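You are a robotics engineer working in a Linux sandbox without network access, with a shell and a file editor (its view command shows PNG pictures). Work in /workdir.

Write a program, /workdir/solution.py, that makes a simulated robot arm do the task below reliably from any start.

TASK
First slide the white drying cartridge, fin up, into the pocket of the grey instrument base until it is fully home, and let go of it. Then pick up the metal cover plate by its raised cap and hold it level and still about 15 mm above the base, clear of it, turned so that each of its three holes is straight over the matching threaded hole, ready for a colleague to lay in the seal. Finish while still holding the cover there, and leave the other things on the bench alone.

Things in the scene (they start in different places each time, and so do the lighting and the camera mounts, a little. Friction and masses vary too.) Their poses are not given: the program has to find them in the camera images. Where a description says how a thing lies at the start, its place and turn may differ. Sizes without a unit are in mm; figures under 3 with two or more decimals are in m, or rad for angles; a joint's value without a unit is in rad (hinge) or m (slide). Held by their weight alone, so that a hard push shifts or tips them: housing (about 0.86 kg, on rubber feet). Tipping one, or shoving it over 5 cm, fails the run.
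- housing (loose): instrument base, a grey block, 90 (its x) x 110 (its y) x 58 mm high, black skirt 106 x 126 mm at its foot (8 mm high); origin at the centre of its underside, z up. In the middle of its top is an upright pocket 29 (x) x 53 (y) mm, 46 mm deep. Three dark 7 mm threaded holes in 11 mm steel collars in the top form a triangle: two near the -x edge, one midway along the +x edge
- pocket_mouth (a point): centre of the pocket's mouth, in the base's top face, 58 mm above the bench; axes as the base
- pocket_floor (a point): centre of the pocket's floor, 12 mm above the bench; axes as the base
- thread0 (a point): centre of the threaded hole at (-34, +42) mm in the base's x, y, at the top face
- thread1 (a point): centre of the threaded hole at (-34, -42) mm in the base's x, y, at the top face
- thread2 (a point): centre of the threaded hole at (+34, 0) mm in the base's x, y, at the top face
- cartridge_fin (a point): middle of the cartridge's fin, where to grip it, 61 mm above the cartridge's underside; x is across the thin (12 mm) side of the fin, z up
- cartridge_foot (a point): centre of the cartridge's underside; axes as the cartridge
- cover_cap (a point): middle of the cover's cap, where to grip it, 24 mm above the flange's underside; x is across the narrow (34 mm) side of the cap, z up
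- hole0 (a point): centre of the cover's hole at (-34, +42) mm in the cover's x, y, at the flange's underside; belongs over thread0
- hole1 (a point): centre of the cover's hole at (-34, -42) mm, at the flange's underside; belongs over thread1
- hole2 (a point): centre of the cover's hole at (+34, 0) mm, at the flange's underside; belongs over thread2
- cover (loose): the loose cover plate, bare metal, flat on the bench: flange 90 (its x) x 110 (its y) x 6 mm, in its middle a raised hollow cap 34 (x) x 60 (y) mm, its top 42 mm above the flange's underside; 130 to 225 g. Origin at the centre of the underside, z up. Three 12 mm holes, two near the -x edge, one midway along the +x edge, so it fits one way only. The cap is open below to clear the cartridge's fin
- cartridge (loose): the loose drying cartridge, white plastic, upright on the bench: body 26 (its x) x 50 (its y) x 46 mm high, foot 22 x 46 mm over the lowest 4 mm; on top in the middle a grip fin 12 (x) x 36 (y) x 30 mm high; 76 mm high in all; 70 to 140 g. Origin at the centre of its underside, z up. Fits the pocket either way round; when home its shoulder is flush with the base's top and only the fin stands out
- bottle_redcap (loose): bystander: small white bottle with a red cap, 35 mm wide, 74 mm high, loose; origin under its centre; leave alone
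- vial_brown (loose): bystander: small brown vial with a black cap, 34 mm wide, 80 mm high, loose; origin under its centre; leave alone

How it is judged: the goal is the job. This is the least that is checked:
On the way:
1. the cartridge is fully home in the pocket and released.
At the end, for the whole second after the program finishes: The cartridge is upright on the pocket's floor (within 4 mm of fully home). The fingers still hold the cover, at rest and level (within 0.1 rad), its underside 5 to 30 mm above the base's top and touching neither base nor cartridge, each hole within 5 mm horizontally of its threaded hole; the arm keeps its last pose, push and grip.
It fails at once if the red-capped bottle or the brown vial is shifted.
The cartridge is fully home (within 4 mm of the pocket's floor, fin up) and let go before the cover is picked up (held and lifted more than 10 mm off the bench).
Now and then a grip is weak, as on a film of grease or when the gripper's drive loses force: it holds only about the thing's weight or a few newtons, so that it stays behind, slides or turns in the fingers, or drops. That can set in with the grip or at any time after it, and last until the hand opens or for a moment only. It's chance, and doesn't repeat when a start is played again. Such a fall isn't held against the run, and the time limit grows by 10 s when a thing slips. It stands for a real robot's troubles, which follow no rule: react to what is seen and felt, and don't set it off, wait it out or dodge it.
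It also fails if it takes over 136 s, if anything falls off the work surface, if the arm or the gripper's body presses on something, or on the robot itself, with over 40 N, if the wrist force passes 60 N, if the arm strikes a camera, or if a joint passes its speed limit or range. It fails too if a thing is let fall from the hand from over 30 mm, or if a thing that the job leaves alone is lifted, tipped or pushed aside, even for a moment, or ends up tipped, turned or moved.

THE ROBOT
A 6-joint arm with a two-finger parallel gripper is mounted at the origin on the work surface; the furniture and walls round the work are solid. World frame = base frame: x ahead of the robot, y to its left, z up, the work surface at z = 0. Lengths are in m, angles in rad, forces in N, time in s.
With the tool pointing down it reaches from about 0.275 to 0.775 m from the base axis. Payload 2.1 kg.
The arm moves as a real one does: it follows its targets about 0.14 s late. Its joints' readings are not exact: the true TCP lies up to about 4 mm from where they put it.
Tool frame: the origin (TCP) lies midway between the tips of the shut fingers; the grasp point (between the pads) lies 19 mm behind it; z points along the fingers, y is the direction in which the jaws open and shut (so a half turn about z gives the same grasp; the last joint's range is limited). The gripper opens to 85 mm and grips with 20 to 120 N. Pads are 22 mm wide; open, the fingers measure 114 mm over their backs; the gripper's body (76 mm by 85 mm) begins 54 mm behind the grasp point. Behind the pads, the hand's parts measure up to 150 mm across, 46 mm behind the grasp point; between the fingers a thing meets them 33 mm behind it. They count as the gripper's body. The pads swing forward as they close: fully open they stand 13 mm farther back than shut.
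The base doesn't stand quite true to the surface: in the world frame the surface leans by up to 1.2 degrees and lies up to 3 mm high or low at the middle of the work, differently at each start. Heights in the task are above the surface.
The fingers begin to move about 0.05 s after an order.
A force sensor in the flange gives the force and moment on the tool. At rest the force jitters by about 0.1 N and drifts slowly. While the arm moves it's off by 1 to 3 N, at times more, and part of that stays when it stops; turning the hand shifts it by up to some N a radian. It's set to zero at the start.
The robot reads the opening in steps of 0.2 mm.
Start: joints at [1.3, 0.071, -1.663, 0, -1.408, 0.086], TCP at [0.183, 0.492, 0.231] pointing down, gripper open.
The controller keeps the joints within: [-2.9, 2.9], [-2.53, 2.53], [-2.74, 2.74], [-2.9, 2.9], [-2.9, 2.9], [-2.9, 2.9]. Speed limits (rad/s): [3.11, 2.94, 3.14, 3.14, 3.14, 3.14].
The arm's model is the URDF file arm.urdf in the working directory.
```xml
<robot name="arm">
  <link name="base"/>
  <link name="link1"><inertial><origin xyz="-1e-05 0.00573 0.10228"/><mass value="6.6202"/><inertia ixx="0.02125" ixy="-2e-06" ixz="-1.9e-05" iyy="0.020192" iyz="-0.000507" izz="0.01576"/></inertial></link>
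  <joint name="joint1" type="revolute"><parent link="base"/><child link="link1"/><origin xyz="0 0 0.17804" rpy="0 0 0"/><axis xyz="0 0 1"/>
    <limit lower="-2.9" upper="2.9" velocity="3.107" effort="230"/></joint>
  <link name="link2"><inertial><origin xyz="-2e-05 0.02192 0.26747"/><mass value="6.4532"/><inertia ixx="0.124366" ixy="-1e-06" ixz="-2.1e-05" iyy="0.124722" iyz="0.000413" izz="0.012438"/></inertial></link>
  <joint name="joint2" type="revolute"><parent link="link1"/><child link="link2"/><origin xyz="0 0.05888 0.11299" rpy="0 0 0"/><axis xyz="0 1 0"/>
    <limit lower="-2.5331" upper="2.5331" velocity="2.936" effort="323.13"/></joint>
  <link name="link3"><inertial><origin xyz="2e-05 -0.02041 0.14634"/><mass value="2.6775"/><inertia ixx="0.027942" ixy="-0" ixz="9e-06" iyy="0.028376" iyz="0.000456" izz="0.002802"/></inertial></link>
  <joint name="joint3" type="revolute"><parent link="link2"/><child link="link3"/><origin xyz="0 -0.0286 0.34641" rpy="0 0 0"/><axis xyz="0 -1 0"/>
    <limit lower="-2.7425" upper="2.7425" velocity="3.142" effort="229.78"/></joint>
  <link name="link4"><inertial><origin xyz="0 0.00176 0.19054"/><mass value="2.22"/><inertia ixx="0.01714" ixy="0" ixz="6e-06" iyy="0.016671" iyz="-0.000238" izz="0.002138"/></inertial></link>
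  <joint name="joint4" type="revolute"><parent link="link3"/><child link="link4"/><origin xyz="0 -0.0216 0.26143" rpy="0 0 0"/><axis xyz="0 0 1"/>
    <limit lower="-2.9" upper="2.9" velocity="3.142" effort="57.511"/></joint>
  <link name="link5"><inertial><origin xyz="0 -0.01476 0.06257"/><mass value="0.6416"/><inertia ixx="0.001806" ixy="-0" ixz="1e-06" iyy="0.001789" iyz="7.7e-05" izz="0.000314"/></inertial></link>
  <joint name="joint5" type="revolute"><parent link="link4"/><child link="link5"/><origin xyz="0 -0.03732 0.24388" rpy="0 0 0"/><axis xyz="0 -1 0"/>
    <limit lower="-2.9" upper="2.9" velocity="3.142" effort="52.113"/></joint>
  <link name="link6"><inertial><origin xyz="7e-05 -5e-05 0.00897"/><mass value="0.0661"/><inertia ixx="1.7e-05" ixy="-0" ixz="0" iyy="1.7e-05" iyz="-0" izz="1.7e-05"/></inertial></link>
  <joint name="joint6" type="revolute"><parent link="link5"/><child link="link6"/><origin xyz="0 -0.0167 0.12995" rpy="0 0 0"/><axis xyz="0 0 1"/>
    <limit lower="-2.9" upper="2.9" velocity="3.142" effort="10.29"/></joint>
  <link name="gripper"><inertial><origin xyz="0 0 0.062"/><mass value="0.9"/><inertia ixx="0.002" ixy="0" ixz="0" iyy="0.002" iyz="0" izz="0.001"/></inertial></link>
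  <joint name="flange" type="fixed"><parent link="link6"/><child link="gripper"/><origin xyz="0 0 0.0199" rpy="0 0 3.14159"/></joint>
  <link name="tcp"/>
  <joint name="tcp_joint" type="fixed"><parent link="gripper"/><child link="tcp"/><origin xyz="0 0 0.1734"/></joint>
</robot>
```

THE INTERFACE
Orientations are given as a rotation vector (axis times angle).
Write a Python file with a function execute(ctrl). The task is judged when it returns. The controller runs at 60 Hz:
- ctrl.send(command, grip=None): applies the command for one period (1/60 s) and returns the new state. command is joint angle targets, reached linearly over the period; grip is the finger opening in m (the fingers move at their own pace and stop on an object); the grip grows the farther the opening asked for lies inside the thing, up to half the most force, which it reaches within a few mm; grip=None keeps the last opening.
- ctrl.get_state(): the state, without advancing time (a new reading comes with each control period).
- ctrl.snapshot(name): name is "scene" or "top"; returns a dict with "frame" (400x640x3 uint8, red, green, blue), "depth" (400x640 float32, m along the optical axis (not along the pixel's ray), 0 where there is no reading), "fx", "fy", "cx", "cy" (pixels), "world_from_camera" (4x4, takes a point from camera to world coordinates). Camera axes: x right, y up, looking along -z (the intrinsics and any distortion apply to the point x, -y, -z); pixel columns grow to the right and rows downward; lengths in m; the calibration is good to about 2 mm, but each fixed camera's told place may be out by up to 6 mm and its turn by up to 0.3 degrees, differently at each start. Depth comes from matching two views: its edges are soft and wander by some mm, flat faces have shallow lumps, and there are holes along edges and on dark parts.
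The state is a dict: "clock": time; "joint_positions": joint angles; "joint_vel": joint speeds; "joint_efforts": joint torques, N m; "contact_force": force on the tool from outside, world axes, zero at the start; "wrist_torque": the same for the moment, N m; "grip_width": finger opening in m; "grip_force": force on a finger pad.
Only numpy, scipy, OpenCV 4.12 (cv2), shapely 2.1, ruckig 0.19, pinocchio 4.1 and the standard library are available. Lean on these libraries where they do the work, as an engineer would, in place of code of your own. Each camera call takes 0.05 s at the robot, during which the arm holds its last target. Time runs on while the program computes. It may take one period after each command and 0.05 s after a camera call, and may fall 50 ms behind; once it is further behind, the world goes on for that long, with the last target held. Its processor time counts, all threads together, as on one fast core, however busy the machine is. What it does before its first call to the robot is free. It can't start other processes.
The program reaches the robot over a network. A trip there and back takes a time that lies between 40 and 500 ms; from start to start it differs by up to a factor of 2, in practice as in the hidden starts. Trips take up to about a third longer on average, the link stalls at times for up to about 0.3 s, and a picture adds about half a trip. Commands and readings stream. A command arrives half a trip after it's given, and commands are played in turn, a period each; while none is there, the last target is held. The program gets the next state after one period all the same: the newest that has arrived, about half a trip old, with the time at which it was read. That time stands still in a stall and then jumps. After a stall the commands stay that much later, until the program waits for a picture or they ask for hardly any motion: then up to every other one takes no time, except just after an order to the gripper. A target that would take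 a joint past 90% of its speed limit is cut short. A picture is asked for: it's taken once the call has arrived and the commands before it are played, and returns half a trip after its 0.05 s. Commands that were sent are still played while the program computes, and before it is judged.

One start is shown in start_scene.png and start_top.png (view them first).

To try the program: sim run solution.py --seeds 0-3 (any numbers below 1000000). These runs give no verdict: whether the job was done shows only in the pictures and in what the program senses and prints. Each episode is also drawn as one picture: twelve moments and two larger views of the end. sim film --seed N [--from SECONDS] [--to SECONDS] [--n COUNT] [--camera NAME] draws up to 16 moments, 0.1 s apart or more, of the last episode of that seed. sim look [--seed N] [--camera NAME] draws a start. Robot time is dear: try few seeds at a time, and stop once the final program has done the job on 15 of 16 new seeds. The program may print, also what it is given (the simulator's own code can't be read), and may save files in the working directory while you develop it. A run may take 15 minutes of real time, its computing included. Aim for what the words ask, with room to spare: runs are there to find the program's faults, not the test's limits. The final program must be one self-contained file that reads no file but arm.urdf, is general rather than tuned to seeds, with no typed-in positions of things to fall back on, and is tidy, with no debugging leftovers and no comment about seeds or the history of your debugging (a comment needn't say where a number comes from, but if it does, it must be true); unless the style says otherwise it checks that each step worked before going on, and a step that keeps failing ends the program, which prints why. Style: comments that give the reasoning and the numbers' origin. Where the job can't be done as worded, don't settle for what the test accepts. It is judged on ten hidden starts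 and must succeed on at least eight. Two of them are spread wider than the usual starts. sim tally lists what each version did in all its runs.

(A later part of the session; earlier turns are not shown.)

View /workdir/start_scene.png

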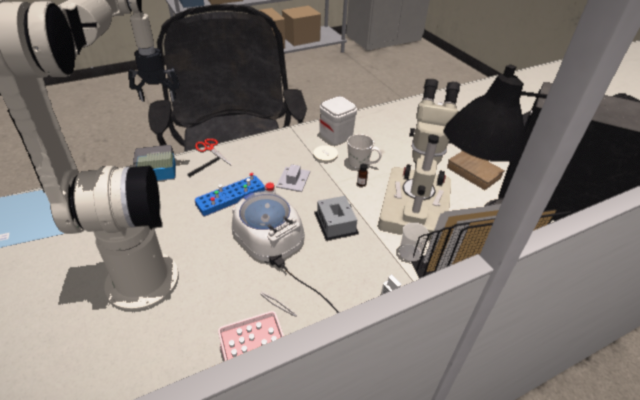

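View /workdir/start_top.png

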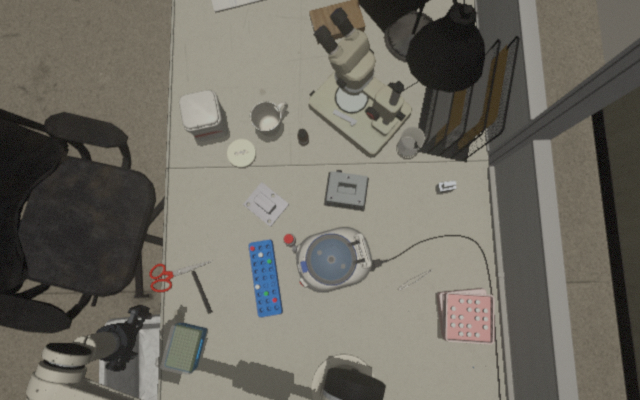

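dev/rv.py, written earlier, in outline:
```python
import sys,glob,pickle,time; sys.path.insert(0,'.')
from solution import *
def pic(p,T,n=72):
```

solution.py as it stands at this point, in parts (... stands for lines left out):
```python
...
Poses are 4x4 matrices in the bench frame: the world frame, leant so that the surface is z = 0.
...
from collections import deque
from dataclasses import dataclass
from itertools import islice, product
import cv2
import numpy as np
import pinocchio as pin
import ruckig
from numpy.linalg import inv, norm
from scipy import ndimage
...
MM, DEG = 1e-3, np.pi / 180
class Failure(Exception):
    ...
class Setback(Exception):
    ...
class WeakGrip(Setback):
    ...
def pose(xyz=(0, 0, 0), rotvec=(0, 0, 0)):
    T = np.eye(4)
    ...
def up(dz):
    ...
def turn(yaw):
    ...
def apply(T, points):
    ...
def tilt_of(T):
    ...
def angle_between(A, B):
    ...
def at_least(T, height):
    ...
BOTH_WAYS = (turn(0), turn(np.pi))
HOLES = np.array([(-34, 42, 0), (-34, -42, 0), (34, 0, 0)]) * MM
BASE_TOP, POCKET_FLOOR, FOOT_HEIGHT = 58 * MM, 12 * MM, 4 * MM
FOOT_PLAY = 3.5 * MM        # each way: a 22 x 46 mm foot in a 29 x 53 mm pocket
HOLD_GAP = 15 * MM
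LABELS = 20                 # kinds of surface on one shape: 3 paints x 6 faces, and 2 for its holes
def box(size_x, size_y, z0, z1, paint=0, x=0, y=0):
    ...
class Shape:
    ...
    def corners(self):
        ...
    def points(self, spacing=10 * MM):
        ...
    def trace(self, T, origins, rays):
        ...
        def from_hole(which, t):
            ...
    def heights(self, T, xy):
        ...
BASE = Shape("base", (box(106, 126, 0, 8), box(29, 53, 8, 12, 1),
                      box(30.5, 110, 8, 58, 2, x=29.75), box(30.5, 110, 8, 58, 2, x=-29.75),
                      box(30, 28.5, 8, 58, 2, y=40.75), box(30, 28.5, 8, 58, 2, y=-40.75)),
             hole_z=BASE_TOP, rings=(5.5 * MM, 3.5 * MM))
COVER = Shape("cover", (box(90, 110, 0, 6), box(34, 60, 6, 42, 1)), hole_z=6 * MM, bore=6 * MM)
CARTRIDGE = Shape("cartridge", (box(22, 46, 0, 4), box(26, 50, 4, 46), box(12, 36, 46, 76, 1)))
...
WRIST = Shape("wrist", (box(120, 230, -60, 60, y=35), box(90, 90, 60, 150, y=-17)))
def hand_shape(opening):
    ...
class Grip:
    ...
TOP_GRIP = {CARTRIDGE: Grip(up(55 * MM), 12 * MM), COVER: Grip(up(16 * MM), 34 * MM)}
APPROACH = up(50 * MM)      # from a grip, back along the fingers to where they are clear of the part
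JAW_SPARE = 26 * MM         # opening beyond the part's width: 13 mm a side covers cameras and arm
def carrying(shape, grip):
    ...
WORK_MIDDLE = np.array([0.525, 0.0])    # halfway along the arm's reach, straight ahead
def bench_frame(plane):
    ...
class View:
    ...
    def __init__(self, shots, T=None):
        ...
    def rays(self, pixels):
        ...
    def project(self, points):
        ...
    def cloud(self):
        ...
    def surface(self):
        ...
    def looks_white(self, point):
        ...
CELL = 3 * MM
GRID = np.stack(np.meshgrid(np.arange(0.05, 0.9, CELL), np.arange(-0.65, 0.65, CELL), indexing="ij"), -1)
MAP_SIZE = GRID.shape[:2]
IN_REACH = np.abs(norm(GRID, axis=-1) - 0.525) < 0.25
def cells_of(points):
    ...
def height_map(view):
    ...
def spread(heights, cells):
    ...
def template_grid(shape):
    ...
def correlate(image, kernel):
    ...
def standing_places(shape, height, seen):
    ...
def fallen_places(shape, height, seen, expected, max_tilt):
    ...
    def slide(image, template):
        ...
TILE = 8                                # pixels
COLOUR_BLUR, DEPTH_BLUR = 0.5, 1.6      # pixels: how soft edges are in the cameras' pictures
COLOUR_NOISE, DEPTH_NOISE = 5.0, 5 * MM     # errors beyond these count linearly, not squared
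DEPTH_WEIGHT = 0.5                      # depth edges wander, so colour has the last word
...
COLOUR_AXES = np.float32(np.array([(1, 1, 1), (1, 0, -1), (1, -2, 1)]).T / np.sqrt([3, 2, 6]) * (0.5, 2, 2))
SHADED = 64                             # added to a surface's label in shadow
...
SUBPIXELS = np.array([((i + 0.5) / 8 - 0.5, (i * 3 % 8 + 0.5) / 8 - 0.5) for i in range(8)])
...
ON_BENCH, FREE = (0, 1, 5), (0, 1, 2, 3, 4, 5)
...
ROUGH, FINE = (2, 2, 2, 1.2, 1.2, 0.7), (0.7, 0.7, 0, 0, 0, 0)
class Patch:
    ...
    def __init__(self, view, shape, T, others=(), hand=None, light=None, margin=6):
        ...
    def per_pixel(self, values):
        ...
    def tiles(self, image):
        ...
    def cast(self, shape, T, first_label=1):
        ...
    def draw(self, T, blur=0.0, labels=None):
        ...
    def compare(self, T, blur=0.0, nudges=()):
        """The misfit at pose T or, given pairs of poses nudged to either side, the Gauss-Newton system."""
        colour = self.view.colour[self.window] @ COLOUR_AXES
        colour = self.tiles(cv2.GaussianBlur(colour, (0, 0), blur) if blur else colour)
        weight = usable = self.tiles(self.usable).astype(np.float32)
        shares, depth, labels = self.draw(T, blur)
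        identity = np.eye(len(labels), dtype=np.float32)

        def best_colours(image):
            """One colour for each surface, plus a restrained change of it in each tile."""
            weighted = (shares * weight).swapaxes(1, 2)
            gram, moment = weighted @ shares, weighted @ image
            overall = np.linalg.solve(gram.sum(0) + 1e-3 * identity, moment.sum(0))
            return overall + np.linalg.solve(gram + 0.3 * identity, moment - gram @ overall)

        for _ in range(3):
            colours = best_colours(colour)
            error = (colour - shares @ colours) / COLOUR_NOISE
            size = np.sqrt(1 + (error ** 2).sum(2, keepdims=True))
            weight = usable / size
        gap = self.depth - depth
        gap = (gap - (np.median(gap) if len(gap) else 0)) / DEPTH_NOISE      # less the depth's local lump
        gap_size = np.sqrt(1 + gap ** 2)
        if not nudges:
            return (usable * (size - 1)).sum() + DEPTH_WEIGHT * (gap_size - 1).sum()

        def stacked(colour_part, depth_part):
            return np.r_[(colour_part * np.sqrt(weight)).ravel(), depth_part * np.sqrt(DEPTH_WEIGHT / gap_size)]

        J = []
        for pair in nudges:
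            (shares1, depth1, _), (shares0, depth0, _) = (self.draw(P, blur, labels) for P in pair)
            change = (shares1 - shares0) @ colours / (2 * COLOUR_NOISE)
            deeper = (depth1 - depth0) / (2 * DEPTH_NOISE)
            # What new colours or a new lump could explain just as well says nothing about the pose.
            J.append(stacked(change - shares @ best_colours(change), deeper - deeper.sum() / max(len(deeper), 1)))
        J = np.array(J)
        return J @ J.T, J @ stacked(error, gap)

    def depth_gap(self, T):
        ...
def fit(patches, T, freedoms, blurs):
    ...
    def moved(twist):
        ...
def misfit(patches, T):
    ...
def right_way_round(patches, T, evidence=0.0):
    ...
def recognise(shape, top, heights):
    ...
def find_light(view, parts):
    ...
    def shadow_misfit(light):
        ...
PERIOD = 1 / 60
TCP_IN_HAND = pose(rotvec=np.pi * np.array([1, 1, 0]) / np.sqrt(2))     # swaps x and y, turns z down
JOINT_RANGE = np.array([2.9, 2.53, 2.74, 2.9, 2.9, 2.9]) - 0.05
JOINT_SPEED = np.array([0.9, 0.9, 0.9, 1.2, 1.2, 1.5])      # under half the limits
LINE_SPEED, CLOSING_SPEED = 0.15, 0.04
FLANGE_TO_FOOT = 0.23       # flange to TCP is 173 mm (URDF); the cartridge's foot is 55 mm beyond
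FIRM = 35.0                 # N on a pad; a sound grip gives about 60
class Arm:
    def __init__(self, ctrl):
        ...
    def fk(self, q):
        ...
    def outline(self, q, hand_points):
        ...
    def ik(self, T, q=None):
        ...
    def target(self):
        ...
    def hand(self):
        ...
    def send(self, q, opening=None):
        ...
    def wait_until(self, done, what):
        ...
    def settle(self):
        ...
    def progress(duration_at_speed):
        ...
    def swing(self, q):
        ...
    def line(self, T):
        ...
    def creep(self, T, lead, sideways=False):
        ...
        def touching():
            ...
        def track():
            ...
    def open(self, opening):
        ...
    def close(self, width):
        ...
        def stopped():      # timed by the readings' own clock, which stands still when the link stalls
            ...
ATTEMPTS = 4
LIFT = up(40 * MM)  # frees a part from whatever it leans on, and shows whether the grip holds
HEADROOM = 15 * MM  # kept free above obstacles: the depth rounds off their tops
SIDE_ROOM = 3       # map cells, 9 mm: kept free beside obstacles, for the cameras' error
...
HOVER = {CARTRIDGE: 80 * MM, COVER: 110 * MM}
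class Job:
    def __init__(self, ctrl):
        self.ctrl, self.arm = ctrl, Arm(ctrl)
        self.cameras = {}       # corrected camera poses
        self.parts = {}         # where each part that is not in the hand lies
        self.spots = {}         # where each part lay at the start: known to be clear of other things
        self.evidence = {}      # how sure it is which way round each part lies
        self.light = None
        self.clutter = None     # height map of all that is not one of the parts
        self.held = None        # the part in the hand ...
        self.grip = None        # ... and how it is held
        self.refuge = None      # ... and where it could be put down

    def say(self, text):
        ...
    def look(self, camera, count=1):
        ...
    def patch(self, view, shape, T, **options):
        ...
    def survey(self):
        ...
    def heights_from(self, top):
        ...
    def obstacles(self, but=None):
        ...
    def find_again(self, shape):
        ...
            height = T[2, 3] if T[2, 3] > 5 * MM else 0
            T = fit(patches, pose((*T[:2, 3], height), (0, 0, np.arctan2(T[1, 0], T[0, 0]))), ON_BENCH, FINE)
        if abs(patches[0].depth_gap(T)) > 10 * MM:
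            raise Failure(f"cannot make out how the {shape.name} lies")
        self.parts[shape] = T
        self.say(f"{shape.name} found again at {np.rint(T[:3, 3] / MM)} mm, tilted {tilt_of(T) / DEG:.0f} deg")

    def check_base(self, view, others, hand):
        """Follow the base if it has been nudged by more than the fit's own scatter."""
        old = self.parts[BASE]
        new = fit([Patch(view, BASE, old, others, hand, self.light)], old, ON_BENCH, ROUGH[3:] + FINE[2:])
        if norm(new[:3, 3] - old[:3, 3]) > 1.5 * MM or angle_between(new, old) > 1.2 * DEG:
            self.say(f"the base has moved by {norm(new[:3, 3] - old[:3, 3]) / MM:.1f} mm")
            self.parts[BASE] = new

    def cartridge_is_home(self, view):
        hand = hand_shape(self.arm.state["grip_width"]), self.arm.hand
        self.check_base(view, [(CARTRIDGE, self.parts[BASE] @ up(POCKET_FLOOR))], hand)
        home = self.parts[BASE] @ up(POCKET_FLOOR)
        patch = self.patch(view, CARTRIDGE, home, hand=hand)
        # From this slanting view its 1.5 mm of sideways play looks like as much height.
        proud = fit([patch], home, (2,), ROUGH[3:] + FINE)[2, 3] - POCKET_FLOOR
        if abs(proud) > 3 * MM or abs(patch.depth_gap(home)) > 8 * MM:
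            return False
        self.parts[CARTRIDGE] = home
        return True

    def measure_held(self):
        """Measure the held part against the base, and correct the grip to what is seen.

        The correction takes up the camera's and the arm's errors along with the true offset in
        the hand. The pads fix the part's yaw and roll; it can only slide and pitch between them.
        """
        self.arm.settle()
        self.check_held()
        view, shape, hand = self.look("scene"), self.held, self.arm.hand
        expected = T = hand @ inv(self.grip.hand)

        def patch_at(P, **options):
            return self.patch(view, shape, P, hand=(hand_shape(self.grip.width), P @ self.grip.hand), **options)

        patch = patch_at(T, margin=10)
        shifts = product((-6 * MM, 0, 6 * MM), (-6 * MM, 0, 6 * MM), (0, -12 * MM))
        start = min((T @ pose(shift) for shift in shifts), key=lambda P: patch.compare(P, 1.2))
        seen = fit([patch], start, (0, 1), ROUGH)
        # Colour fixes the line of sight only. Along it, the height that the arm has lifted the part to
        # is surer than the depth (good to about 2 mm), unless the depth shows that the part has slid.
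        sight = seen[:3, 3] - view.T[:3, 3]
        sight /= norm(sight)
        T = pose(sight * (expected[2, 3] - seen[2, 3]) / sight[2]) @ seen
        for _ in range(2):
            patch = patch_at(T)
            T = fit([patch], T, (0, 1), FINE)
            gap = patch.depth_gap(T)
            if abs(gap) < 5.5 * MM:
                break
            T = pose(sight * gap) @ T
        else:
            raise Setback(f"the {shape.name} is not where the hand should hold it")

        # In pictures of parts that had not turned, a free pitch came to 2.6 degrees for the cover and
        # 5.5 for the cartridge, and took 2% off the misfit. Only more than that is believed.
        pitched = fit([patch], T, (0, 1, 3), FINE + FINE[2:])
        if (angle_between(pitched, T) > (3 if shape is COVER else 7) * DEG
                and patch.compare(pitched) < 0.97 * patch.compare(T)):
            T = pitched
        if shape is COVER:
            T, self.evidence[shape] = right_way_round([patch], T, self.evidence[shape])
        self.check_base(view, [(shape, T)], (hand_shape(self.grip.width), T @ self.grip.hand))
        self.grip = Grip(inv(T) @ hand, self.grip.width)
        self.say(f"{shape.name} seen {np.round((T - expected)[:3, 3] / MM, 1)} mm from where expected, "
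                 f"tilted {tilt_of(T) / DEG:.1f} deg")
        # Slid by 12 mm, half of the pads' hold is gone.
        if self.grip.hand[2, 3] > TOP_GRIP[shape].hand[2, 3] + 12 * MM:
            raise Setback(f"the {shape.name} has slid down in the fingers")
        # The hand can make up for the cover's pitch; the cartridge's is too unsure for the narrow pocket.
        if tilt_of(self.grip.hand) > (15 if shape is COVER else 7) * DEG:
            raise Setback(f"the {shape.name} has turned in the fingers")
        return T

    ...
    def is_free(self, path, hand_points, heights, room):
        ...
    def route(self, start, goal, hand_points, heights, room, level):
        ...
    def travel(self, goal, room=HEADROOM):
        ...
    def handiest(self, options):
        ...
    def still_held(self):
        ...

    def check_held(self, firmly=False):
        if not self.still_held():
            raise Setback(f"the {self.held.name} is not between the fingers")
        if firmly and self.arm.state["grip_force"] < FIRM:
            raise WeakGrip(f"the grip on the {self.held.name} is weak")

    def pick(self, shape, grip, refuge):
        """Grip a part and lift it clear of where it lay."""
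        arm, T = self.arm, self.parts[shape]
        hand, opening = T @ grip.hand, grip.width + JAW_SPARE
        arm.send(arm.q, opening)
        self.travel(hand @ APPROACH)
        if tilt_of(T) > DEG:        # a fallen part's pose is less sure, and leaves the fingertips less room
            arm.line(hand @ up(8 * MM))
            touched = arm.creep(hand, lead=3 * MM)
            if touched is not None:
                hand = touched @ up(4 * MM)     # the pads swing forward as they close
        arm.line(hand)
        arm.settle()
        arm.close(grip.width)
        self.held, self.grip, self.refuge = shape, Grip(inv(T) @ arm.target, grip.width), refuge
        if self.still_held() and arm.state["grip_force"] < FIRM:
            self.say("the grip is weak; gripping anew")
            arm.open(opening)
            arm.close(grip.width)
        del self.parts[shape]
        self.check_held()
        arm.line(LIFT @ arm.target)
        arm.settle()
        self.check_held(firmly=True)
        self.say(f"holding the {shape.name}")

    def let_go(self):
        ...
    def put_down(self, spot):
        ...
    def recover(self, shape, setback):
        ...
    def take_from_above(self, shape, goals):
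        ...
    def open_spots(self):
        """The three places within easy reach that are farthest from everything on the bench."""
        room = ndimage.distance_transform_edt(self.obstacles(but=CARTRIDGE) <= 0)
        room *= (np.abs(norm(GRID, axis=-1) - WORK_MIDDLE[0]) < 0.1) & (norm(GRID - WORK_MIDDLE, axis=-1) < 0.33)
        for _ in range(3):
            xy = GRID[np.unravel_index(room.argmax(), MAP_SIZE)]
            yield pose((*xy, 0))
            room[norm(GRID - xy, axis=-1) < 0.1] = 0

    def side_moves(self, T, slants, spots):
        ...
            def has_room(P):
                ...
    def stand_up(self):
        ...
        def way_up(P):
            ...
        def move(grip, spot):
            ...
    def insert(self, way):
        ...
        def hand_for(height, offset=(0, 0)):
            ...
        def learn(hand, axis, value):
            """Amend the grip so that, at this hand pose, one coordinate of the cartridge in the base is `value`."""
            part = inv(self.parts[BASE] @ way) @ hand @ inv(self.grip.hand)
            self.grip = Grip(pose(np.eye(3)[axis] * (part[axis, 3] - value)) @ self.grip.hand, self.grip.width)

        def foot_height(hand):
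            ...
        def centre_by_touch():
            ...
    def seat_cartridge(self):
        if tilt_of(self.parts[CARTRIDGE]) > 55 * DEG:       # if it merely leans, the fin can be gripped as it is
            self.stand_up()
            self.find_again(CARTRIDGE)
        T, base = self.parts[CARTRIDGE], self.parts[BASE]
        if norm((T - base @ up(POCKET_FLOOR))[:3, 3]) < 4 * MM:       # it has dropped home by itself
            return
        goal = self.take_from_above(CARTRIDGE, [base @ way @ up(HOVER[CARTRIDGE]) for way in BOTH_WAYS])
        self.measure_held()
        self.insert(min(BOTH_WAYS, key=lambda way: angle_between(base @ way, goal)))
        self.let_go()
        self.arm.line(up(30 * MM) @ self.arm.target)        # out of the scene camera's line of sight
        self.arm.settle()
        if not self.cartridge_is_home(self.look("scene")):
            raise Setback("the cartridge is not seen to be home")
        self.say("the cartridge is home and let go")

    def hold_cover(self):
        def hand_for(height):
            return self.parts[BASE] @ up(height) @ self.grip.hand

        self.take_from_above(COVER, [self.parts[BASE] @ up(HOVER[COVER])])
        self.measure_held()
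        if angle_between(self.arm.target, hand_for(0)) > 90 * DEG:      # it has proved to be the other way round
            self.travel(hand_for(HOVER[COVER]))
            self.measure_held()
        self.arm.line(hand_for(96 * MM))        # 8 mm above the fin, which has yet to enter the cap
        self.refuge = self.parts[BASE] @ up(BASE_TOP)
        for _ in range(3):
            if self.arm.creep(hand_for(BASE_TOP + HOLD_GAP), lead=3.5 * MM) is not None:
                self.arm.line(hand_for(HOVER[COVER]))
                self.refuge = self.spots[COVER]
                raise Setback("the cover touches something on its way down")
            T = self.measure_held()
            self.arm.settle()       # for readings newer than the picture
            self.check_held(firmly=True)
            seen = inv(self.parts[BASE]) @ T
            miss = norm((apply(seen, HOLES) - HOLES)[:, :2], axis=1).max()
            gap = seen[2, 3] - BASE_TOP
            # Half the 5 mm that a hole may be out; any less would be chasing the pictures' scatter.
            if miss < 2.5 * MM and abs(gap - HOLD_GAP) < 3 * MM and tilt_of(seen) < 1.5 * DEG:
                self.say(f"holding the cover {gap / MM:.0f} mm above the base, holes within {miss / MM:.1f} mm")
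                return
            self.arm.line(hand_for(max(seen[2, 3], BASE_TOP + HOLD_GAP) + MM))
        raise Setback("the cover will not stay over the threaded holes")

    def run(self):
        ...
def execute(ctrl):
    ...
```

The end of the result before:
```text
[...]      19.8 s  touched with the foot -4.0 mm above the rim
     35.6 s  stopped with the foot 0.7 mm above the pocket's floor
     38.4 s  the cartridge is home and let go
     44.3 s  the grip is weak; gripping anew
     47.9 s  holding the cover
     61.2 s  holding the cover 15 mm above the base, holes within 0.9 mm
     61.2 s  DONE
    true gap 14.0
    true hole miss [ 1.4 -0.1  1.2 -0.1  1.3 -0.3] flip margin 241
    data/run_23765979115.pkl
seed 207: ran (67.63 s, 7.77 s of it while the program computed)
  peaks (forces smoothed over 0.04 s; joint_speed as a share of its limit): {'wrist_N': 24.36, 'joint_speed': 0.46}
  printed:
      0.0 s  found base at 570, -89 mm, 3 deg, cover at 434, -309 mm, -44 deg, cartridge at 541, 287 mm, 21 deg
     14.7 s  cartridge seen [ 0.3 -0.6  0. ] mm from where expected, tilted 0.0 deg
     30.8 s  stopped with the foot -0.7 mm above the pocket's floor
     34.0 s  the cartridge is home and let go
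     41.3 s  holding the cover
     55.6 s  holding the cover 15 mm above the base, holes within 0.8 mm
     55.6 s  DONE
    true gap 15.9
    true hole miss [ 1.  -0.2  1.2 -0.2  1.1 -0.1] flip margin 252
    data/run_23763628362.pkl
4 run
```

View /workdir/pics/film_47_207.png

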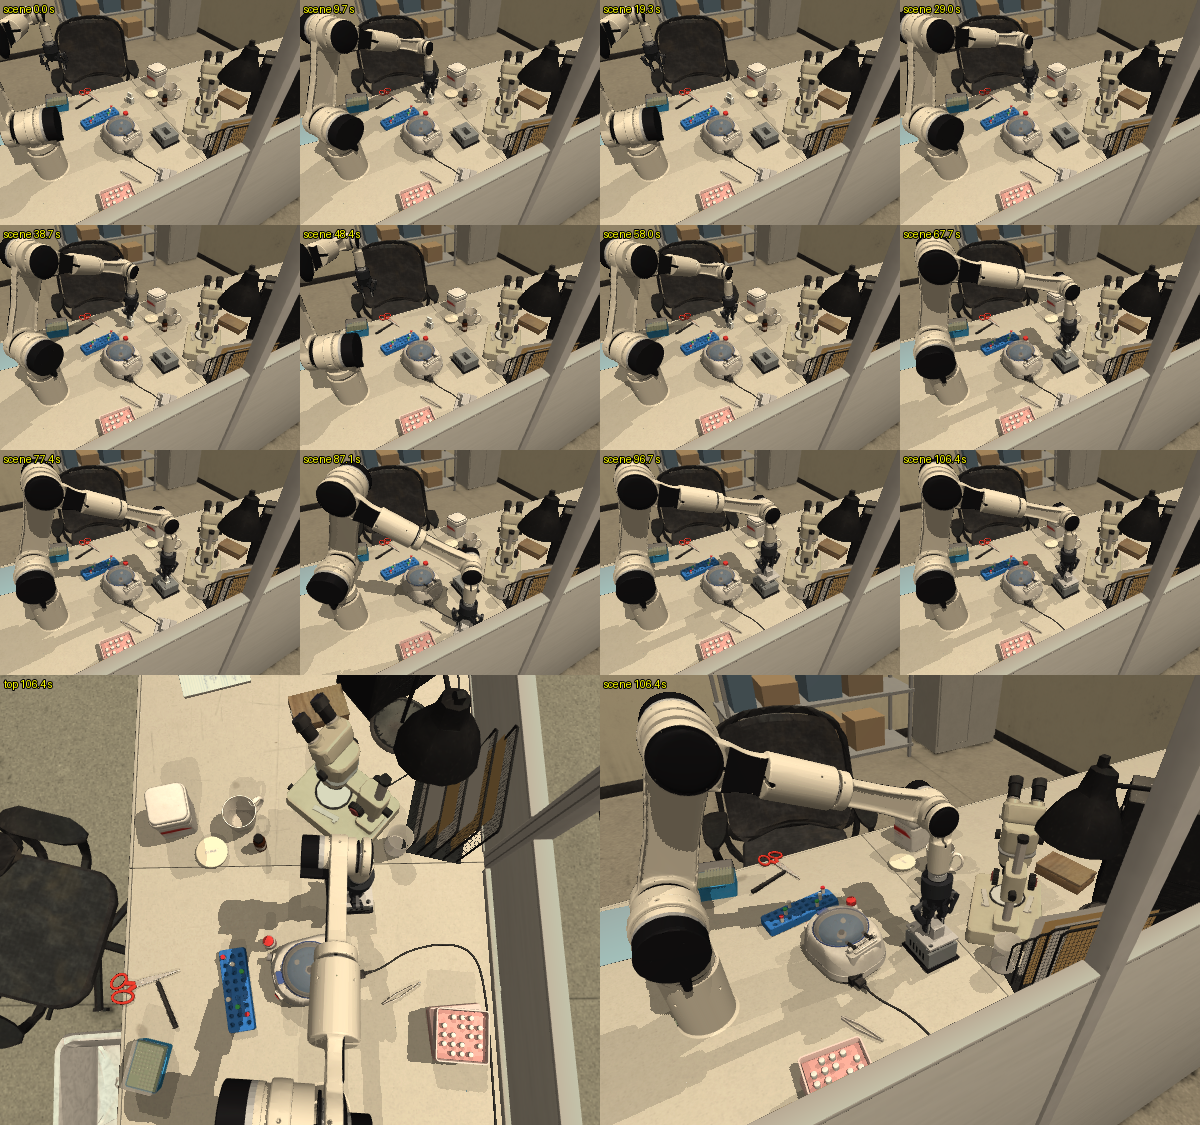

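```bash
cd /workdir; python - <<'E'
s=open('solution.py').read()
def rep(a,b,n=1):
    global s
    assert s.count(a)==n,a
    s=s.replace(a,b)
rep("""            gap = patch.depth_gap(T)
            if abs(gap)""","""            gap = patch.depth_gap(T)
            # A part that has slid down seems both deeper than drawn and shifted towards the camera.
            # Each sign alone is within the scatter; together they tell a slide to about 1 mm.
            shift = (T - expected)[:2, 3] @ sight[:2] / (sight[:2] @ sight[:2])
            self.may_have_slid |= (0.6 * gap - 0.4 * shift) * -sight[2] > 1.2 * MM
            if abs(gap)""")
rep("""        self.refuge = None      # ... and where it could be put down
""","""        self.refuge = None      # ... and where it could be put down
        self.may_have_slid = False
""")
rep("""grip.width), refuge
""","""grip.width), refuge
        self.may_have_slid = False
""")
rep("""            \"\"\"Amend the grip so that, at this hand pose, one coordinate of the cartridge in the base is `value`.\"\"\"
            part = inv(self.parts[BASE] @ way) @ hand @ inv(self.grip.hand)
            self.grip = Grip(pose(np.eye(3)[axis] * (part[axis, 3] - value)) @ self.grip.hand, self.grip.width)
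""","""            self.amend_grip(inv(self.parts[BASE] @ way) @ hand, axis, value)
""")
rep("""    def pick(self, shape""","""    def amend_grip(self, hand, axis, value):
        \"\"\"Shift the grip so that a hand pose, given in the base's frame, puts the part at `value` along an axis.\"\"\"
        part = hand @ inv(self.grip.hand)
        self.grip = Grip(pose(np.eye(3)[axis] * (part[axis, 3] - value)) @ self.grip.hand, self.grip.width)

    def pick(self, shape""")
rep("""        for _ in range(3):
            if self.arm.creep(hand_for(BASE_TOP + HOLD_GAP)""","""        height_felt = False
        for _ in range(4):
            if self.arm.creep(hand_for(BASE_TOP + HOLD_GAP)""")
rep("""            seen = inv(self.parts[BASE]) @ T
""","""            if self.may_have_slid and not height_felt:
                self.feel_cover_height()
                height_felt = True
                self.arm.line(hand_for(BASE_TOP + HOLD_GAP))
                continue
            seen = inv(self.parts[BASE]) @ T
""")
rep("""    def hold_cover(self):""","""    def feel_cover_height(self):
        \"\"\"Touch the base lightly with the cover: each mm of unknown slide would put the holes a mm out.\"\"\"
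        base = self.parts[BASE]
        touched = self.arm.creep(base @ up(BASE_TOP - 6 * MM) @ self.grip.hand, lead=2 * MM)
        self.check_held()
        if touched is None:
            raise Setback("the cover is not felt to meet the base")
        self.say(f"the cover hangs {((touched @ inv(self.grip.hand))[2, 3] - BASE_TOP) / MM:.1f} mm lower than thought")
        self.amend_grip(inv(base) @ touched, 2, BASE_TOP)

    def hold_cover(self):""")
rep('''    def check_base(self, view, others, hand):
        """Follow the base if it has been nudged by more than the fit's own scatter."""''','''    def check_base(self, view, others, hand, scatter):
        """Follow the base if its corners have been nudged by more than the fit's own scatter."""''')
rep("""        if norm(new[:3, 3] - old[:3, 3]) > 1.5 * MM or angle_between(new, old) > 1.2 * DEG:
            self.say(f"the base has moved by {norm(new[:3, 3] - old[:3, 3]) / MM:.1f} mm")
""","""        moved = norm(apply(new, HOLES) - apply(old, HOLES), axis=1).max()
        if moved > scatter:
            self.say(f"the base has moved by {moved / MM:.1f} mm")
""")
rep("if its corners have been","if it has been")
rep("up(POCKET_FLOOR))], hand)","up(POCKET_FLOOR))], hand, scatter=1.8 * MM)")
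rep("""        self.check_base(view, [(shape, T)], (hand_shape(self.grip.width), T @ self.grip.hand))
""","""        # The part and the hand's shadow hide much of the base, so its fit is less sure here.
        self.check_base(view, [(shape, T)], (hand_shape(self.grip.width), T @ self.grip.hand), scatter=3.5 * MM)
""")
rep("""# it has dropped home by itself
""","""# it turns out to be home already
            self.say("the cartridge is home")
""")
open('solution.py','w').write(s)
E
awk 'length>120' solution.py
cat >> dev/faults.py <<'E'
def slider(mm):
    def patch(job):
        p=job.pick
        def pk(sh,g,refuge):
            p(sh,g,refuge)
            if sh is COVER: job.grip=Grip(up(-mm*MM)@job.grip.hand,job.grip.width); job.say('## hidden slide')
        job.pick=pk
    return patch
E
cat solution.py dev/wrap.py dev/faults.py > dev/a.py; echo "PATCH=slider(3.2)" >> dev/a.py; sim run dev/a.py --seeds 2,201,203,204 | grep -v "cartridge\|drawn"
```

```text
seed 2: ran (65.65 s, 9.68 s of it while the program computed)
  peaks (forces smoothed over 0.04 s; joint_speed as a share of its limit): {'wrist_N': 34.69, 'joint_speed': 0.41}
  printed:
     26.3 s  stopped with the foot 0.8 mm above the pocket's floor
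     35.9 s  holding the cover
     35.9 s  ## hidden slide
     39.2 s  cover seen [-1.5 -0.8  0. ] mm from where expected, tilted 0.0 deg
     46.2 s  cover seen [ 0.7 -0.1 -0. ] mm from where expected, tilted 0.0 deg
     52.3 s  the cover hangs 2.2 mm lower than thought
     53.5 s  cover seen [ 0.3  1.3 -0. ] mm from where expected, tilted 0.0 deg
     55.3 s  holding the cover 15 mm above the base, holes within 1.5 mm
     55.3 s  DONE
    true gap 15.1
    true hole miss [0.5 1.7 0.4 1.7 0.5 1.7] flip margin 269
    data/run_23887665113.pkl
seed 201: ran (69.6 s, 11.11 s of it while the program computed)
  peaks (forces smoothed over 0.04 s; joint_speed as a share of its limit): {'wrist_N': 30.91, 'joint_speed': 0.41}
  printed:
     28.5 s  stopped with the foot 0.7 mm above the pocket's floor
     38.0 s  holding the cover
     38.0 s  ## hidden slide
     40.9 s  cover seen [-1.2 -2.8  0. ] mm from where expected, tilted 0.0 deg
     48.3 s  cover seen [ 2.2  4.  -4.2] mm from where expected, tilted 0.0 deg
     55.1 s  the cover hangs -0.1 mm lower than thought
     56.3 s  cover seen [ 0.6 -0.2 -0. ] mm from where expected, tilted 0.0 deg
     58.6 s  holding the cover 15 mm above the base, holes within 0.6 mm
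     58.6 s  DONE
    true gap 15.1
    true hole miss [-0.  -0.8  0.  -0.8 -0.  -0.7] flip margin 191
    data/run_23890357696.pkl
seed 203: ran (85.07 s, 9.7 s of it while the program computed)
  peaks (forces smoothed over 0.04 s; joint_speed as a share of its limit): {'wrist_N': 25.81, 'joint_speed': 0.46}
  printed:
     33.4 s  stopped with the foot -0.2 mm above the pocket's floor
     44.6 s  holding the cover
     44.6 s  ## hidden slide
     47.8 s  cover seen [0.1 2.6 0.1] mm from where expected, tilted 3.4 deg
     57.7 s  cover seen [-0.1  1.1 -0. ] mm from where expected, tilted 0.0 deg
     64.7 s  the cover hangs 5.8 mm lower than thought
     66.2 s  cover seen [ 0.7 -0.6  4.4] mm from where expected, tilted 0.0 deg
     71.0 s  cover seen [-0.1  1.2 -0. ] mm from where expected, tilted 0.0 deg
     73.1 s  holding the cover 15 mm above the base, holes within 1.3 mm
     73.1 s  DONE
    true gap 11.1
    true hole miss [ 4.5  1.9 -0.9  2.1  1.7 -2.4] flip margin 182
    data/run_23901835075.pkl
seed 204: ran (99.96 s, 15.62 s of it while the program computed)
  peaks (forces smoothed over 0.04 s; joint_speed as a share of its limit): {'wrist_N': 32.83, 'joint_speed': 0.46}
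  printed:
     48.2 s  stopped with the foot -0.6 mm above the pocket's floor
     58.9 s  holding the cover
     58.9 s  ## hidden slide
     62.1 s  cover seen [ 2.1 -2.1  0. ] mm from where expected, tilted 0.0 deg
     70.8 s  cover seen [2.1 3.3 0.1] mm from where expected, tilted 4.7 deg
     78.5 s  the cover hangs 3.8 mm lower than thought
     80.1 s  cover seen [ 0.3 -0.9  0.1] mm from where expected, tilted 4.8 deg
     85.0 s  cover seen [-0.5 -0.4 -0. ] mm from where expected, tilted 0.0 deg
     87.2 s  holding the cover 15 mm above the base, holes within 0.5 mm
     87.2 s  DONE
    true gap 15.1
    true hole miss [-0.4 -1.2 -0.5 -1.2 -0.5 -1.3] flip margin 173
    data/run_23919719455.pkl
4 run
```

```bash
cd /workdir; cat > dev/t15.py <<'E'
import sys; sys.path.insert(0,'dev')
from rv import *
ims=[]
for f in sys.argv[1:]:
    e=pickle.load(open(f,'rb')); g0=None
    for n,d,st,parts,held,grip,hand in e['shots']:
        if held!='cover': continue
        if g0 is None: g0=up(.0032)@grip[0]
        v=View([d],e['cams'][n]); T0=hand@inv(g0); oth=[(SH[k],x) for k,x in parts.items() if k!='cover']; B=parts['base']
        mk=lambda T,**k:Patch(v,COVER,T,oth,(hand_shape(grip[1]),T@g0),e['light'],**k)
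        T=fit([mk(T0,margin=10)],T0,(0,1),ROUGH); p=mk(T); T=fit([p],T,(0,1),FINE); P=fit([p],T,(0,1,3),FINE+FINE); Y=fit([p],T,(0,1,5),FINE+FINE); F=fit([p],T,FREE,FINE+FINE)
        print('%.0f'%st['clock'],round(st['grip_force'],1),round(st['grip_width']*1e3,1),'inB',six(inv(B)@T0),'xy',six(inv(T0)@T)[:2],'gap %.1f'%(p.depth_gap(T)*1e3),'P',six(inv(T0)@P)[3].round(1),'Y',six(inv(T0)@Y)[5].round(1),'F',six(inv(T0)@F),np.array([p.compare(x)/p.compare(T) for x in(P,Y,F)])); ims.append(pic(p,T))
    last=None
    for q,g,s in e['log']:
        k=round(s['grip_force']/15)
        if k!=last: print('%.2f:%d'%(s['clock'],s['grip_force']),end=' ')
        last=k
    print()
    n,d,st,parts,*_=e['shots'][-1]; v=View([d],e['cams'][n]); B=parts['base']; ims.append(pic(Patch(v,COVER,B@up(.058),[(BASE,B)],light=e['light'],margin=12),B@up(.058)))
    n,d,*_=e['shots'][0]; v=View([d],e['cams'][n]); V=e['shots'][3][3]['cover']; ims.append(pic(Patch(v,COVER,V,light=e['light']),V))
ims+=[ims[0]*0]*(-len(ims)%3)
cv2.imwrite('pics/z.png',cv2.resize(np.vstack([np.hstack(ims[i:i+3]) for i in range(0,len(ims),3)]),None,fx=4.5,fy=4.5,interpolation=0))
E
OMP_NUM_THREADS=1 python dev/t15.py data/run_23901835075.pkl data/run_23919719455.pkl
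```

View /workdir/pics/z.png

```text
49 58.1 33.7 inB [ -0.35   0.85 106.65  -0.     0.02   0.09] xy [0.42 2.56] gap -0.8 P 1.2 Y -3.5 F [ 1.3   1.37 -0.16 -1.25  1.13 -3.8 ] [1.   0.85 0.84]
59 58.1 33.7 inB [ 0.36 -2.71 69.99 -3.37  0.    0.  ] xy [0.18 3.46] gap -0.5 P 0.8 Y -2.9 F [ 0.75  2.56  0.39 -0.03 -0.41 -2.78] [0.99 0.95 0.95]
67 58.1 33.7 inB [ 0.55 -3.84 75.57 -3.38  0.01  0.  ] xy [0.44 3.26] gap -2.3 P 1.1 Y -2.6 F [ 0.65  2.22  0.97  0.43  0.5  -2.41] [0.99 0.93 0.92]
72 58.1 33.7 inB [-0.28 -3.22 71.33 -3.35  0.01 -0.01] xy [0.07 3.45] gap -0.9 P 0.5 Y -2.8 F [ 0.73  2.55  0.49  0.03 -0.65 -2.78] [1.   0.94 0.95]
5.09:0 10.63:12 10.65:30 10.67:47 10.72:58 34.07:32 34.08:0 42.70:16 42.73:45 42.75:56 76.98:35 77.00:0 
63 59.6 33.2 inB [  0.06  -0.4  106.84  -0.02   0.    -0.02] xy [3.82 1.31] gap 0.5 P 0.3 Y 0.2 F [ 3.75  1.73  0.3   0.97 -0.62  0.31] [1.   1.   0.99]
72 59.6 33.2 inB [-2.56  1.51 69.85 -0.    0.01  0.  ] xy [3.77 1.15] gap 0.8 P 1.1 Y 0.2 F [ 3.98  2.04  0.36  1.55 -1.02  0.28] [0.99 1.   0.99]
81 59.6 33.2 inB [-3.88 -2.53 73.52 -4.65  0.01 -0.01] xy [4.26 1.32] gap 1.5 P 0.7 Y -0.2 F [ 4.77  1.56  0.23  0.6  -1.66 -0.5 ] [1.   1.   0.98]
86 59.6 33.2 inB [-4.31 -1.63 73.63  0.13 -0.02  0.  ] xy [3.79 0.93] gap 0.9 P 0.3 Y -0.2 F [ 4.14  0.9  -0.33 -0.38 -0.97 -0.43] [1.   1.   0.99]
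6.47:0 11.03:25 11.05:43 11.07:59 11.30:45 11.32:25 11.33:12 11.37:7 27.33:25 27.35:43 27.37:59 27.71:49 48.83:0 57.06:30 57.08:50 57.09:57 91.75:26 91.77:0
```

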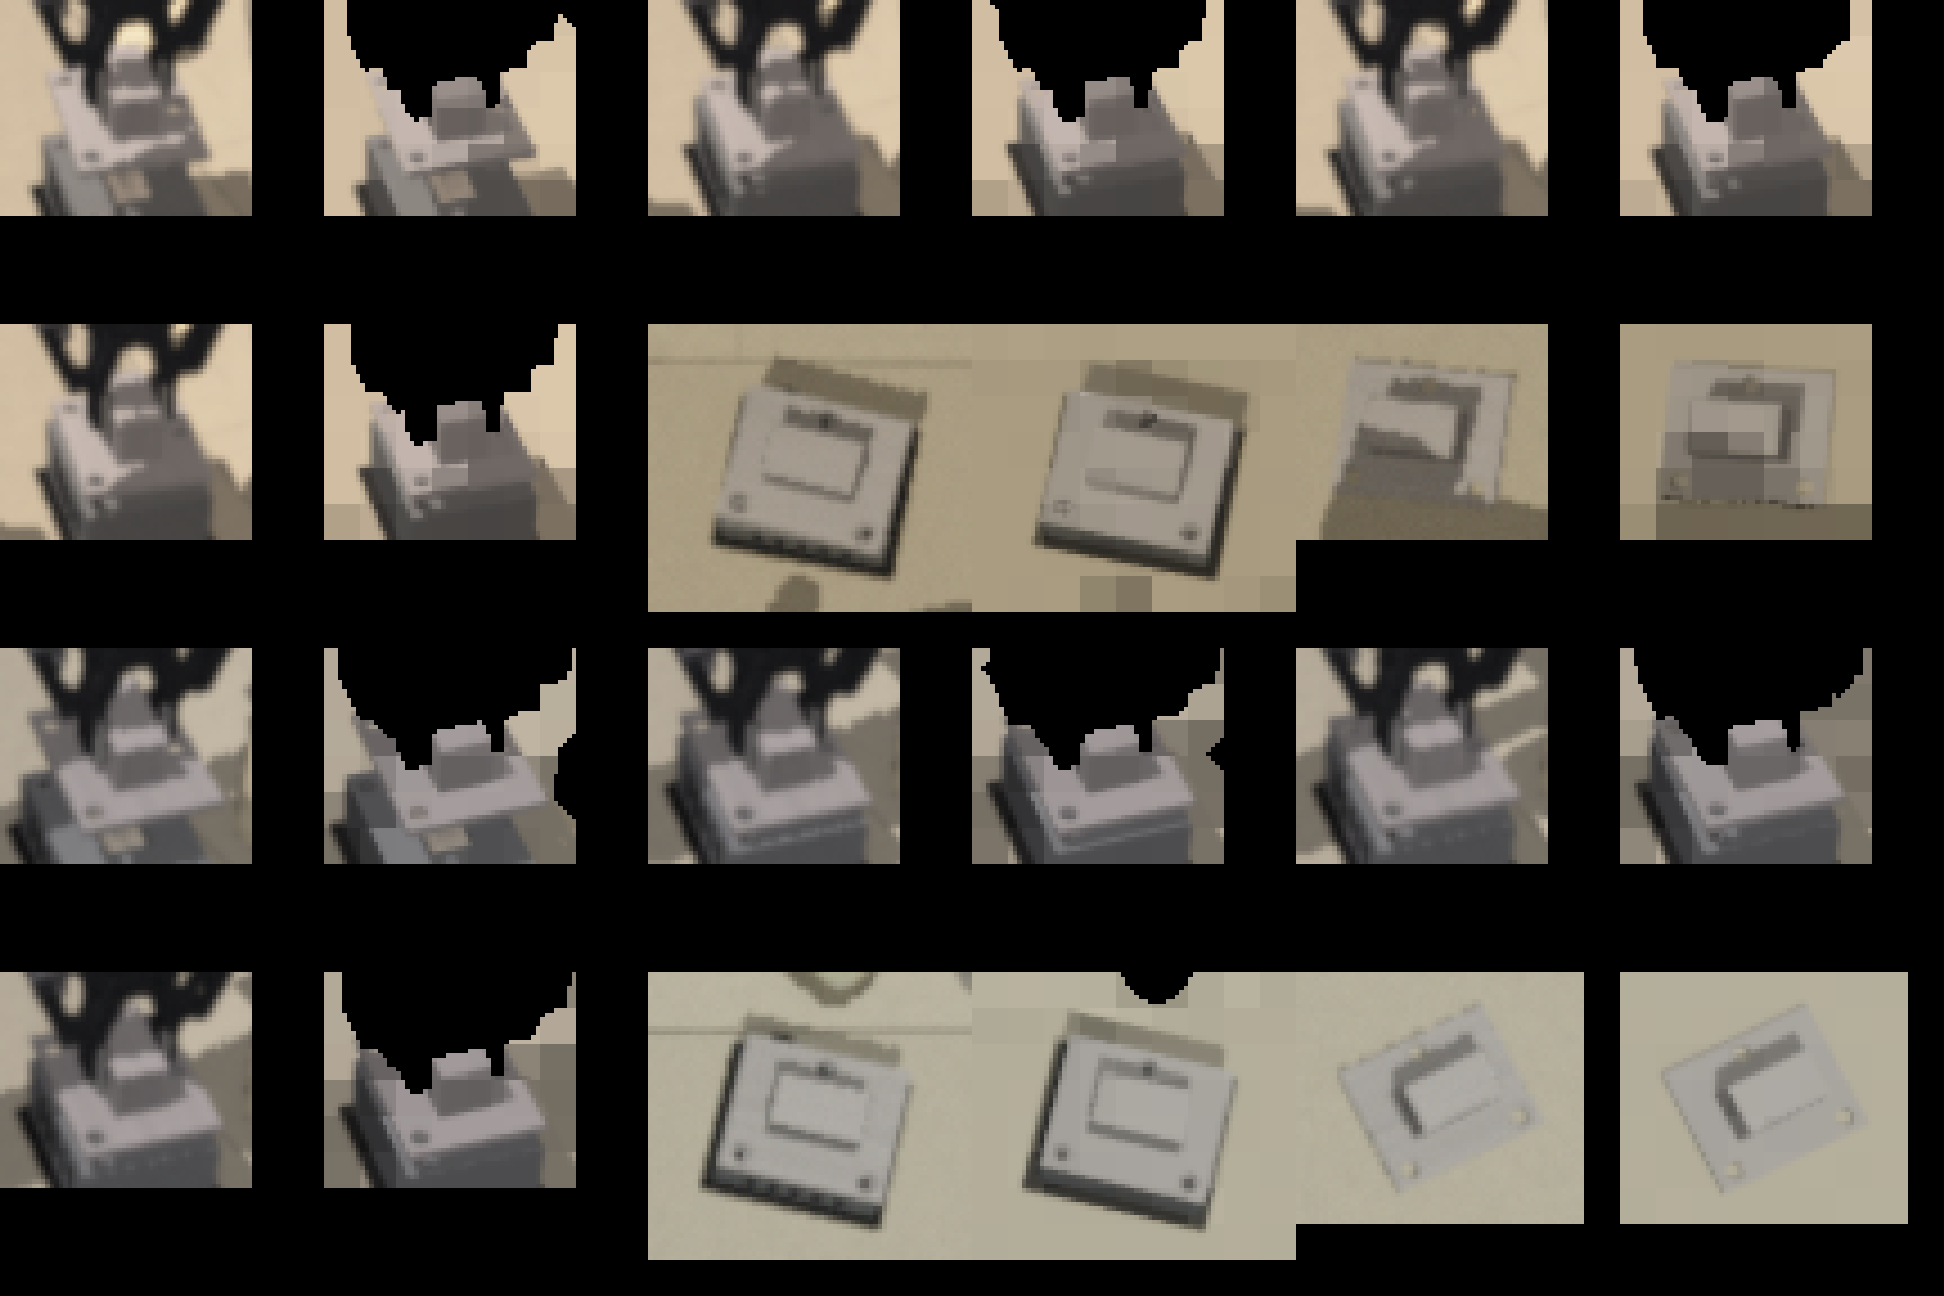

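```bash
cd /workdir; cat > dev/t16.py <<'E'
import sys; sys.path.insert(0,'dev')
from rv import *
from multiprocessing import Pool
def one(f):
    e=pickle.load(open(f,'rb')); S=e['shots']; out=[]
    H=[s for s in S if s[4]=='cover']
    if not H or S[-1][0]!='top': return ''
    B=S[-1][3]['base']; top=View([s[1] for s in S[-2:]],e['cams']['top']); T=B@up(.058); T=fit([Patch(top,COVER,T,[(BASE,B)],light=e['light'])],T,ON_BENCH,ROUGH+FINE); truth=six(inv(B)@T)[5]
    g0=H[0][5][0]
    for n,d,st,parts,held,grip,hand in H[:2]:
        v=View([d],e['cams'][n]); T0=hand@inv(g0); oth=[(SH[k],x) for k,x in parts.items() if k!='cover']
        mk=lambda T,**k:Patch(v,COVER,T,oth,(hand_shape(grip[1]),T@g0),e['light'],**k)
        T=fit([mk(T0,margin=10)],T0,(0,1),ROUGH); p=mk(T); T=fit([p],T,(0,1),FINE); Y=fit([p],T,(0,1,5),FINE)
        Z=fit([p],Y,(0,1,2,5),FINE); F=fit([p],Z,(0,1,2,3,5),FINE); P=fit([p],Y,(0,1,3),FINE+FINE[2:])
        r=[]
        for a in (-5,5):
            Q=T@pose((0,0,.03))@pose(rotvec=(a*DEG,0,0))@pose((0,0,-.03)); Q=fit([p],Q,(0,1,2,5),FINE+FINE[2:]); R=fit([p],Q,(0,1,2,3,5),FINE); r.append('%.1f/%.0f%%'%(angle_between(Q,R)/DEG,100-100*p.compare(R)/p.compare(Q)))
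        out.append('yaw %4.1f/%2.0f%% P %4.1f/%2.0f%% F %4.1f/%2.0f%% z%4.1f [%s]'%(six(inv(T0)@Y)[5],100-100*p.compare(Y)/p.compare(T),six(inv(Y)@P)[3],100-100*p.compare(P)/p.compare(Y),six(inv(Z)@F)[3],100-100*p.compare(F)/p.compare(Z),(Z-T)[2,3]*1e3,' '.join(r).ljust(15)))
    V=[s for s in S if 'cover' in s[3]][-1][3]['cover'] if 0 else S[3][3]['cover']; views=[View([s[1] for s in S[:2]],e['cams']['top']),View([S[2][1]],e['cams']['scene'])]; ps=[Patch(v,COVER,V,light=e['light']) for v in views]
    c=[fit(ps,V@turn(a*DEG),ON_BENCH,FINE) for a in(-5,0,5)]; b=min(c,key=lambda P:misfit(ps,P))
    return '%s true %4.1f w%.1f ms %4.1f | '%(f[-8:-4],truth,H[0][2]['grip_width']*1e3,six(inv(V)@b)[5])+' | '.join(out)+'\n'
if __name__=='__main__': print(''.join(Pool(4).map(one,sorted(glob.glob('data/run*')))))
E
OMP_NUM_THREADS=1 python dev/t16.py
```

```text
9790 true  0.8 w33.0 ms -0.4 | yaw  0.7/ 0% P -0.2/-0% F -0.2/-0% z-0.3 [6.1/12% 6.0/13%] | yaw  0.1/ 0% P -0.3/ 0% F -0.3/-0% z 1.1 [5.7/10% 5.7/10%]
6896 true  0.2 w33.2 ms -0.2 | yaw  0.1/ 0% P -0.7/ 0% F -1.8/ 2% z-0.5 [3.4/2% 6.3/9%  ] | yaw  0.1/ 0% P -2.1/ 1% F -1.5/ 0% z 1.1 [2.9/1% 5.8/6%  ]
3262 true -1.6 w33.2 ms  0.8 | yaw -1.0/ 0% P -0.2/ 0% F -0.2/-0% z 1.5 [5.1/6% 5.9/6%  ] | yaw -2.4/ 2% P -1.1/ 0% F -1.3/ 0% z 2.5 [4.0/5% 7.0/8%  ]
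4080 true -0.6 w33.0 ms -0.0 | yaw  0.2/ 0% P  2.2/ 2% F  1.8/ 1% z-3.4 [7.3/9% 3.4/2%  ] | yaw  0.6/ 0% P  0.4/ 0% F -0.0/ 0% z-1.5 [5.4/6% 4.8/3%  ]
3853 true -0.1 w33.2 ms  0.0 | yaw -1.1/ 1% P -1.9/ 0% F -0.2/ 0% z 1.1 [3.5/3% 4.9/3%  ] | yaw  1.1/ 0% P -1.8/-0% F  0.4/ 0% z 3.4 [5.5/6% 3.6/2%  ]
8085 true -0.0 w33.0 ms -0.2 | yaw  0.2/-0% P -0.1/ 0% F -0.4/-0% z-0.9 [5.6/8% 6.5/10% ] | yaw -0.7/ 0% P -0.7/ 1% F -1.3/ 1% z-0.9 [4.1/2% 7.2/10% ]
2678 true -0.3 w33.0 ms -0.0 | yaw -0.9/ 1% P  0.2/ 0% F  0.6/-0% z 0.8 [5.6/8% 4.7/5%  ] | yaw -0.2/-0% P  0.5/ 0% F  0.7/ 0% z 0.6 [5.7/9% 4.4/4%  ]
5309 true  0.0 w33.2 ms  0.0 | yaw -0.8/-0% P  0.2/-0% F -0.1/ 0% z 2.7 [5.3/7% 4.9/2%  ] | yaw -0.4/ 0% P -0.3/ 0% F -0.0/-0% z 1.0 [5.2/4% 5.1/4%  ]
7126 true  0.5 w33.0 ms  0.0 | yaw  0.3/ 0% P  0.0/-0% F  0.5/ 1% z 0.9 [5.6/7% 4.8/6%  ] | yaw  0.2/ 1% P -0.5/ 0% F -0.4/ 0% z 0.5 [5.3/8% 5.7/6%  ]
7126 true -0.3 w33.0 ms  0.0 | yaw  0.7/ 1% P  0.2/-0% F  0.0/-0% z-1.2 [5.1/16% 5.4/14%] | yaw -0.2/-0% P  0.1/-0% F  0.3/-0% z-1.0 [6.0/14% 5.1/11%]
6676 true  0.7 w33.2 ms  0.0 | yaw  1.8/ 1% P  0.2/ 0% F  0.7/ 0% z 1.8 [7.1/13% 5.6/7% ] | yaw  1.1/ 1% P -0.0/ 0% F  0.3/-0% z 2.5 [6.3/7% 4.9/6%  ]
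7357 true -0.0 w33.2 ms  0.0 | yaw  0.2/ 0% P  0.6/ 0% F  2.4/ 0% z 2.8 [6.0/4% 2.6/2%  ] | yaw  0.6/-0% P  0.9/ 0% F  1.6/ 0% z 0.5 [6.1/5% 2.8/1%  ]
2876 true  0.2 w33.0 ms  0.1 | yaw -0.0/-0% P  0.3/-0% F  0.2/ 0% z-0.7 [5.9/5% 5.0/4%  ] | yaw  0.3/-0% P  0.2/ 0% F -1.0/-0% z-0.5 [5.0/3% 5.8/3%  ]
8362 true  0.1 w33.2 ms  0.0 | yaw  0.1/-0% P  0.6/ 0% F  1.3/ 1% z 1.2 [6.6/14% 4.0/7% ] | yaw  0.2/-0% P  0.6/ 0% F  0.8/ 0% z-1.9 [6.3/11% 4.3/7% ]
9115 true -0.1 w33.0 ms  0.0 | yaw  0.6/ 0% P -0.2/ 0% F -0.2/-0% z 1.1 [5.2/11% 5.1/7% ] | yaw -0.0/-0% P  0.1/ 0% F  0.9/-0% z 0.9 [5.3/8% 4.2/2%  ]
5113 true -0.1 w33.2 ms  0.0 | yaw  0.4/ 0% P  2.0/ 0% F  0.0/-0% z-2.2 [5.5/4% 3.3/2%  ] | yaw -0.1/ 1% P  0.7/-0% F -2.3/ 2% z-1.8 [4.2/3% 5.0/0%  ]
7696 true  0.1 w33.0 ms  0.0 | yaw -0.1/ 0% P  0.1/-0% F  0.0/-0% z-2.1 [5.6/7% 5.3/9%  ] | yaw -0.0/-0% P  0.5/ 0% F  0.5/ 0% z-4.0 [5.9/8% 4.8/6%  ]
5075 true -3.7 w33.7 ms -3.2 | yaw -3.3/13% P  1.4/ 0% F -1.5/ 1% z-2.5 [3.8/4% 5.7/4%  ] | yaw -2.5/ 4% P  1.6/ 0% F  0.3/-0% z-3.0 [4.6/6% 3.8/3%  ]
9455 true -0.1 w33.2 ms  0.0 | yaw -0.0/ 0% P  1.3/ 1% F  1.3/ 0% z-3.6 [6.6/10% 3.7/4% ] | yaw -0.2/ 0% P  4.3/ 4% F  2.1/ 0% z-4.0 [6.9/6% 3.3/2%  ]
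```

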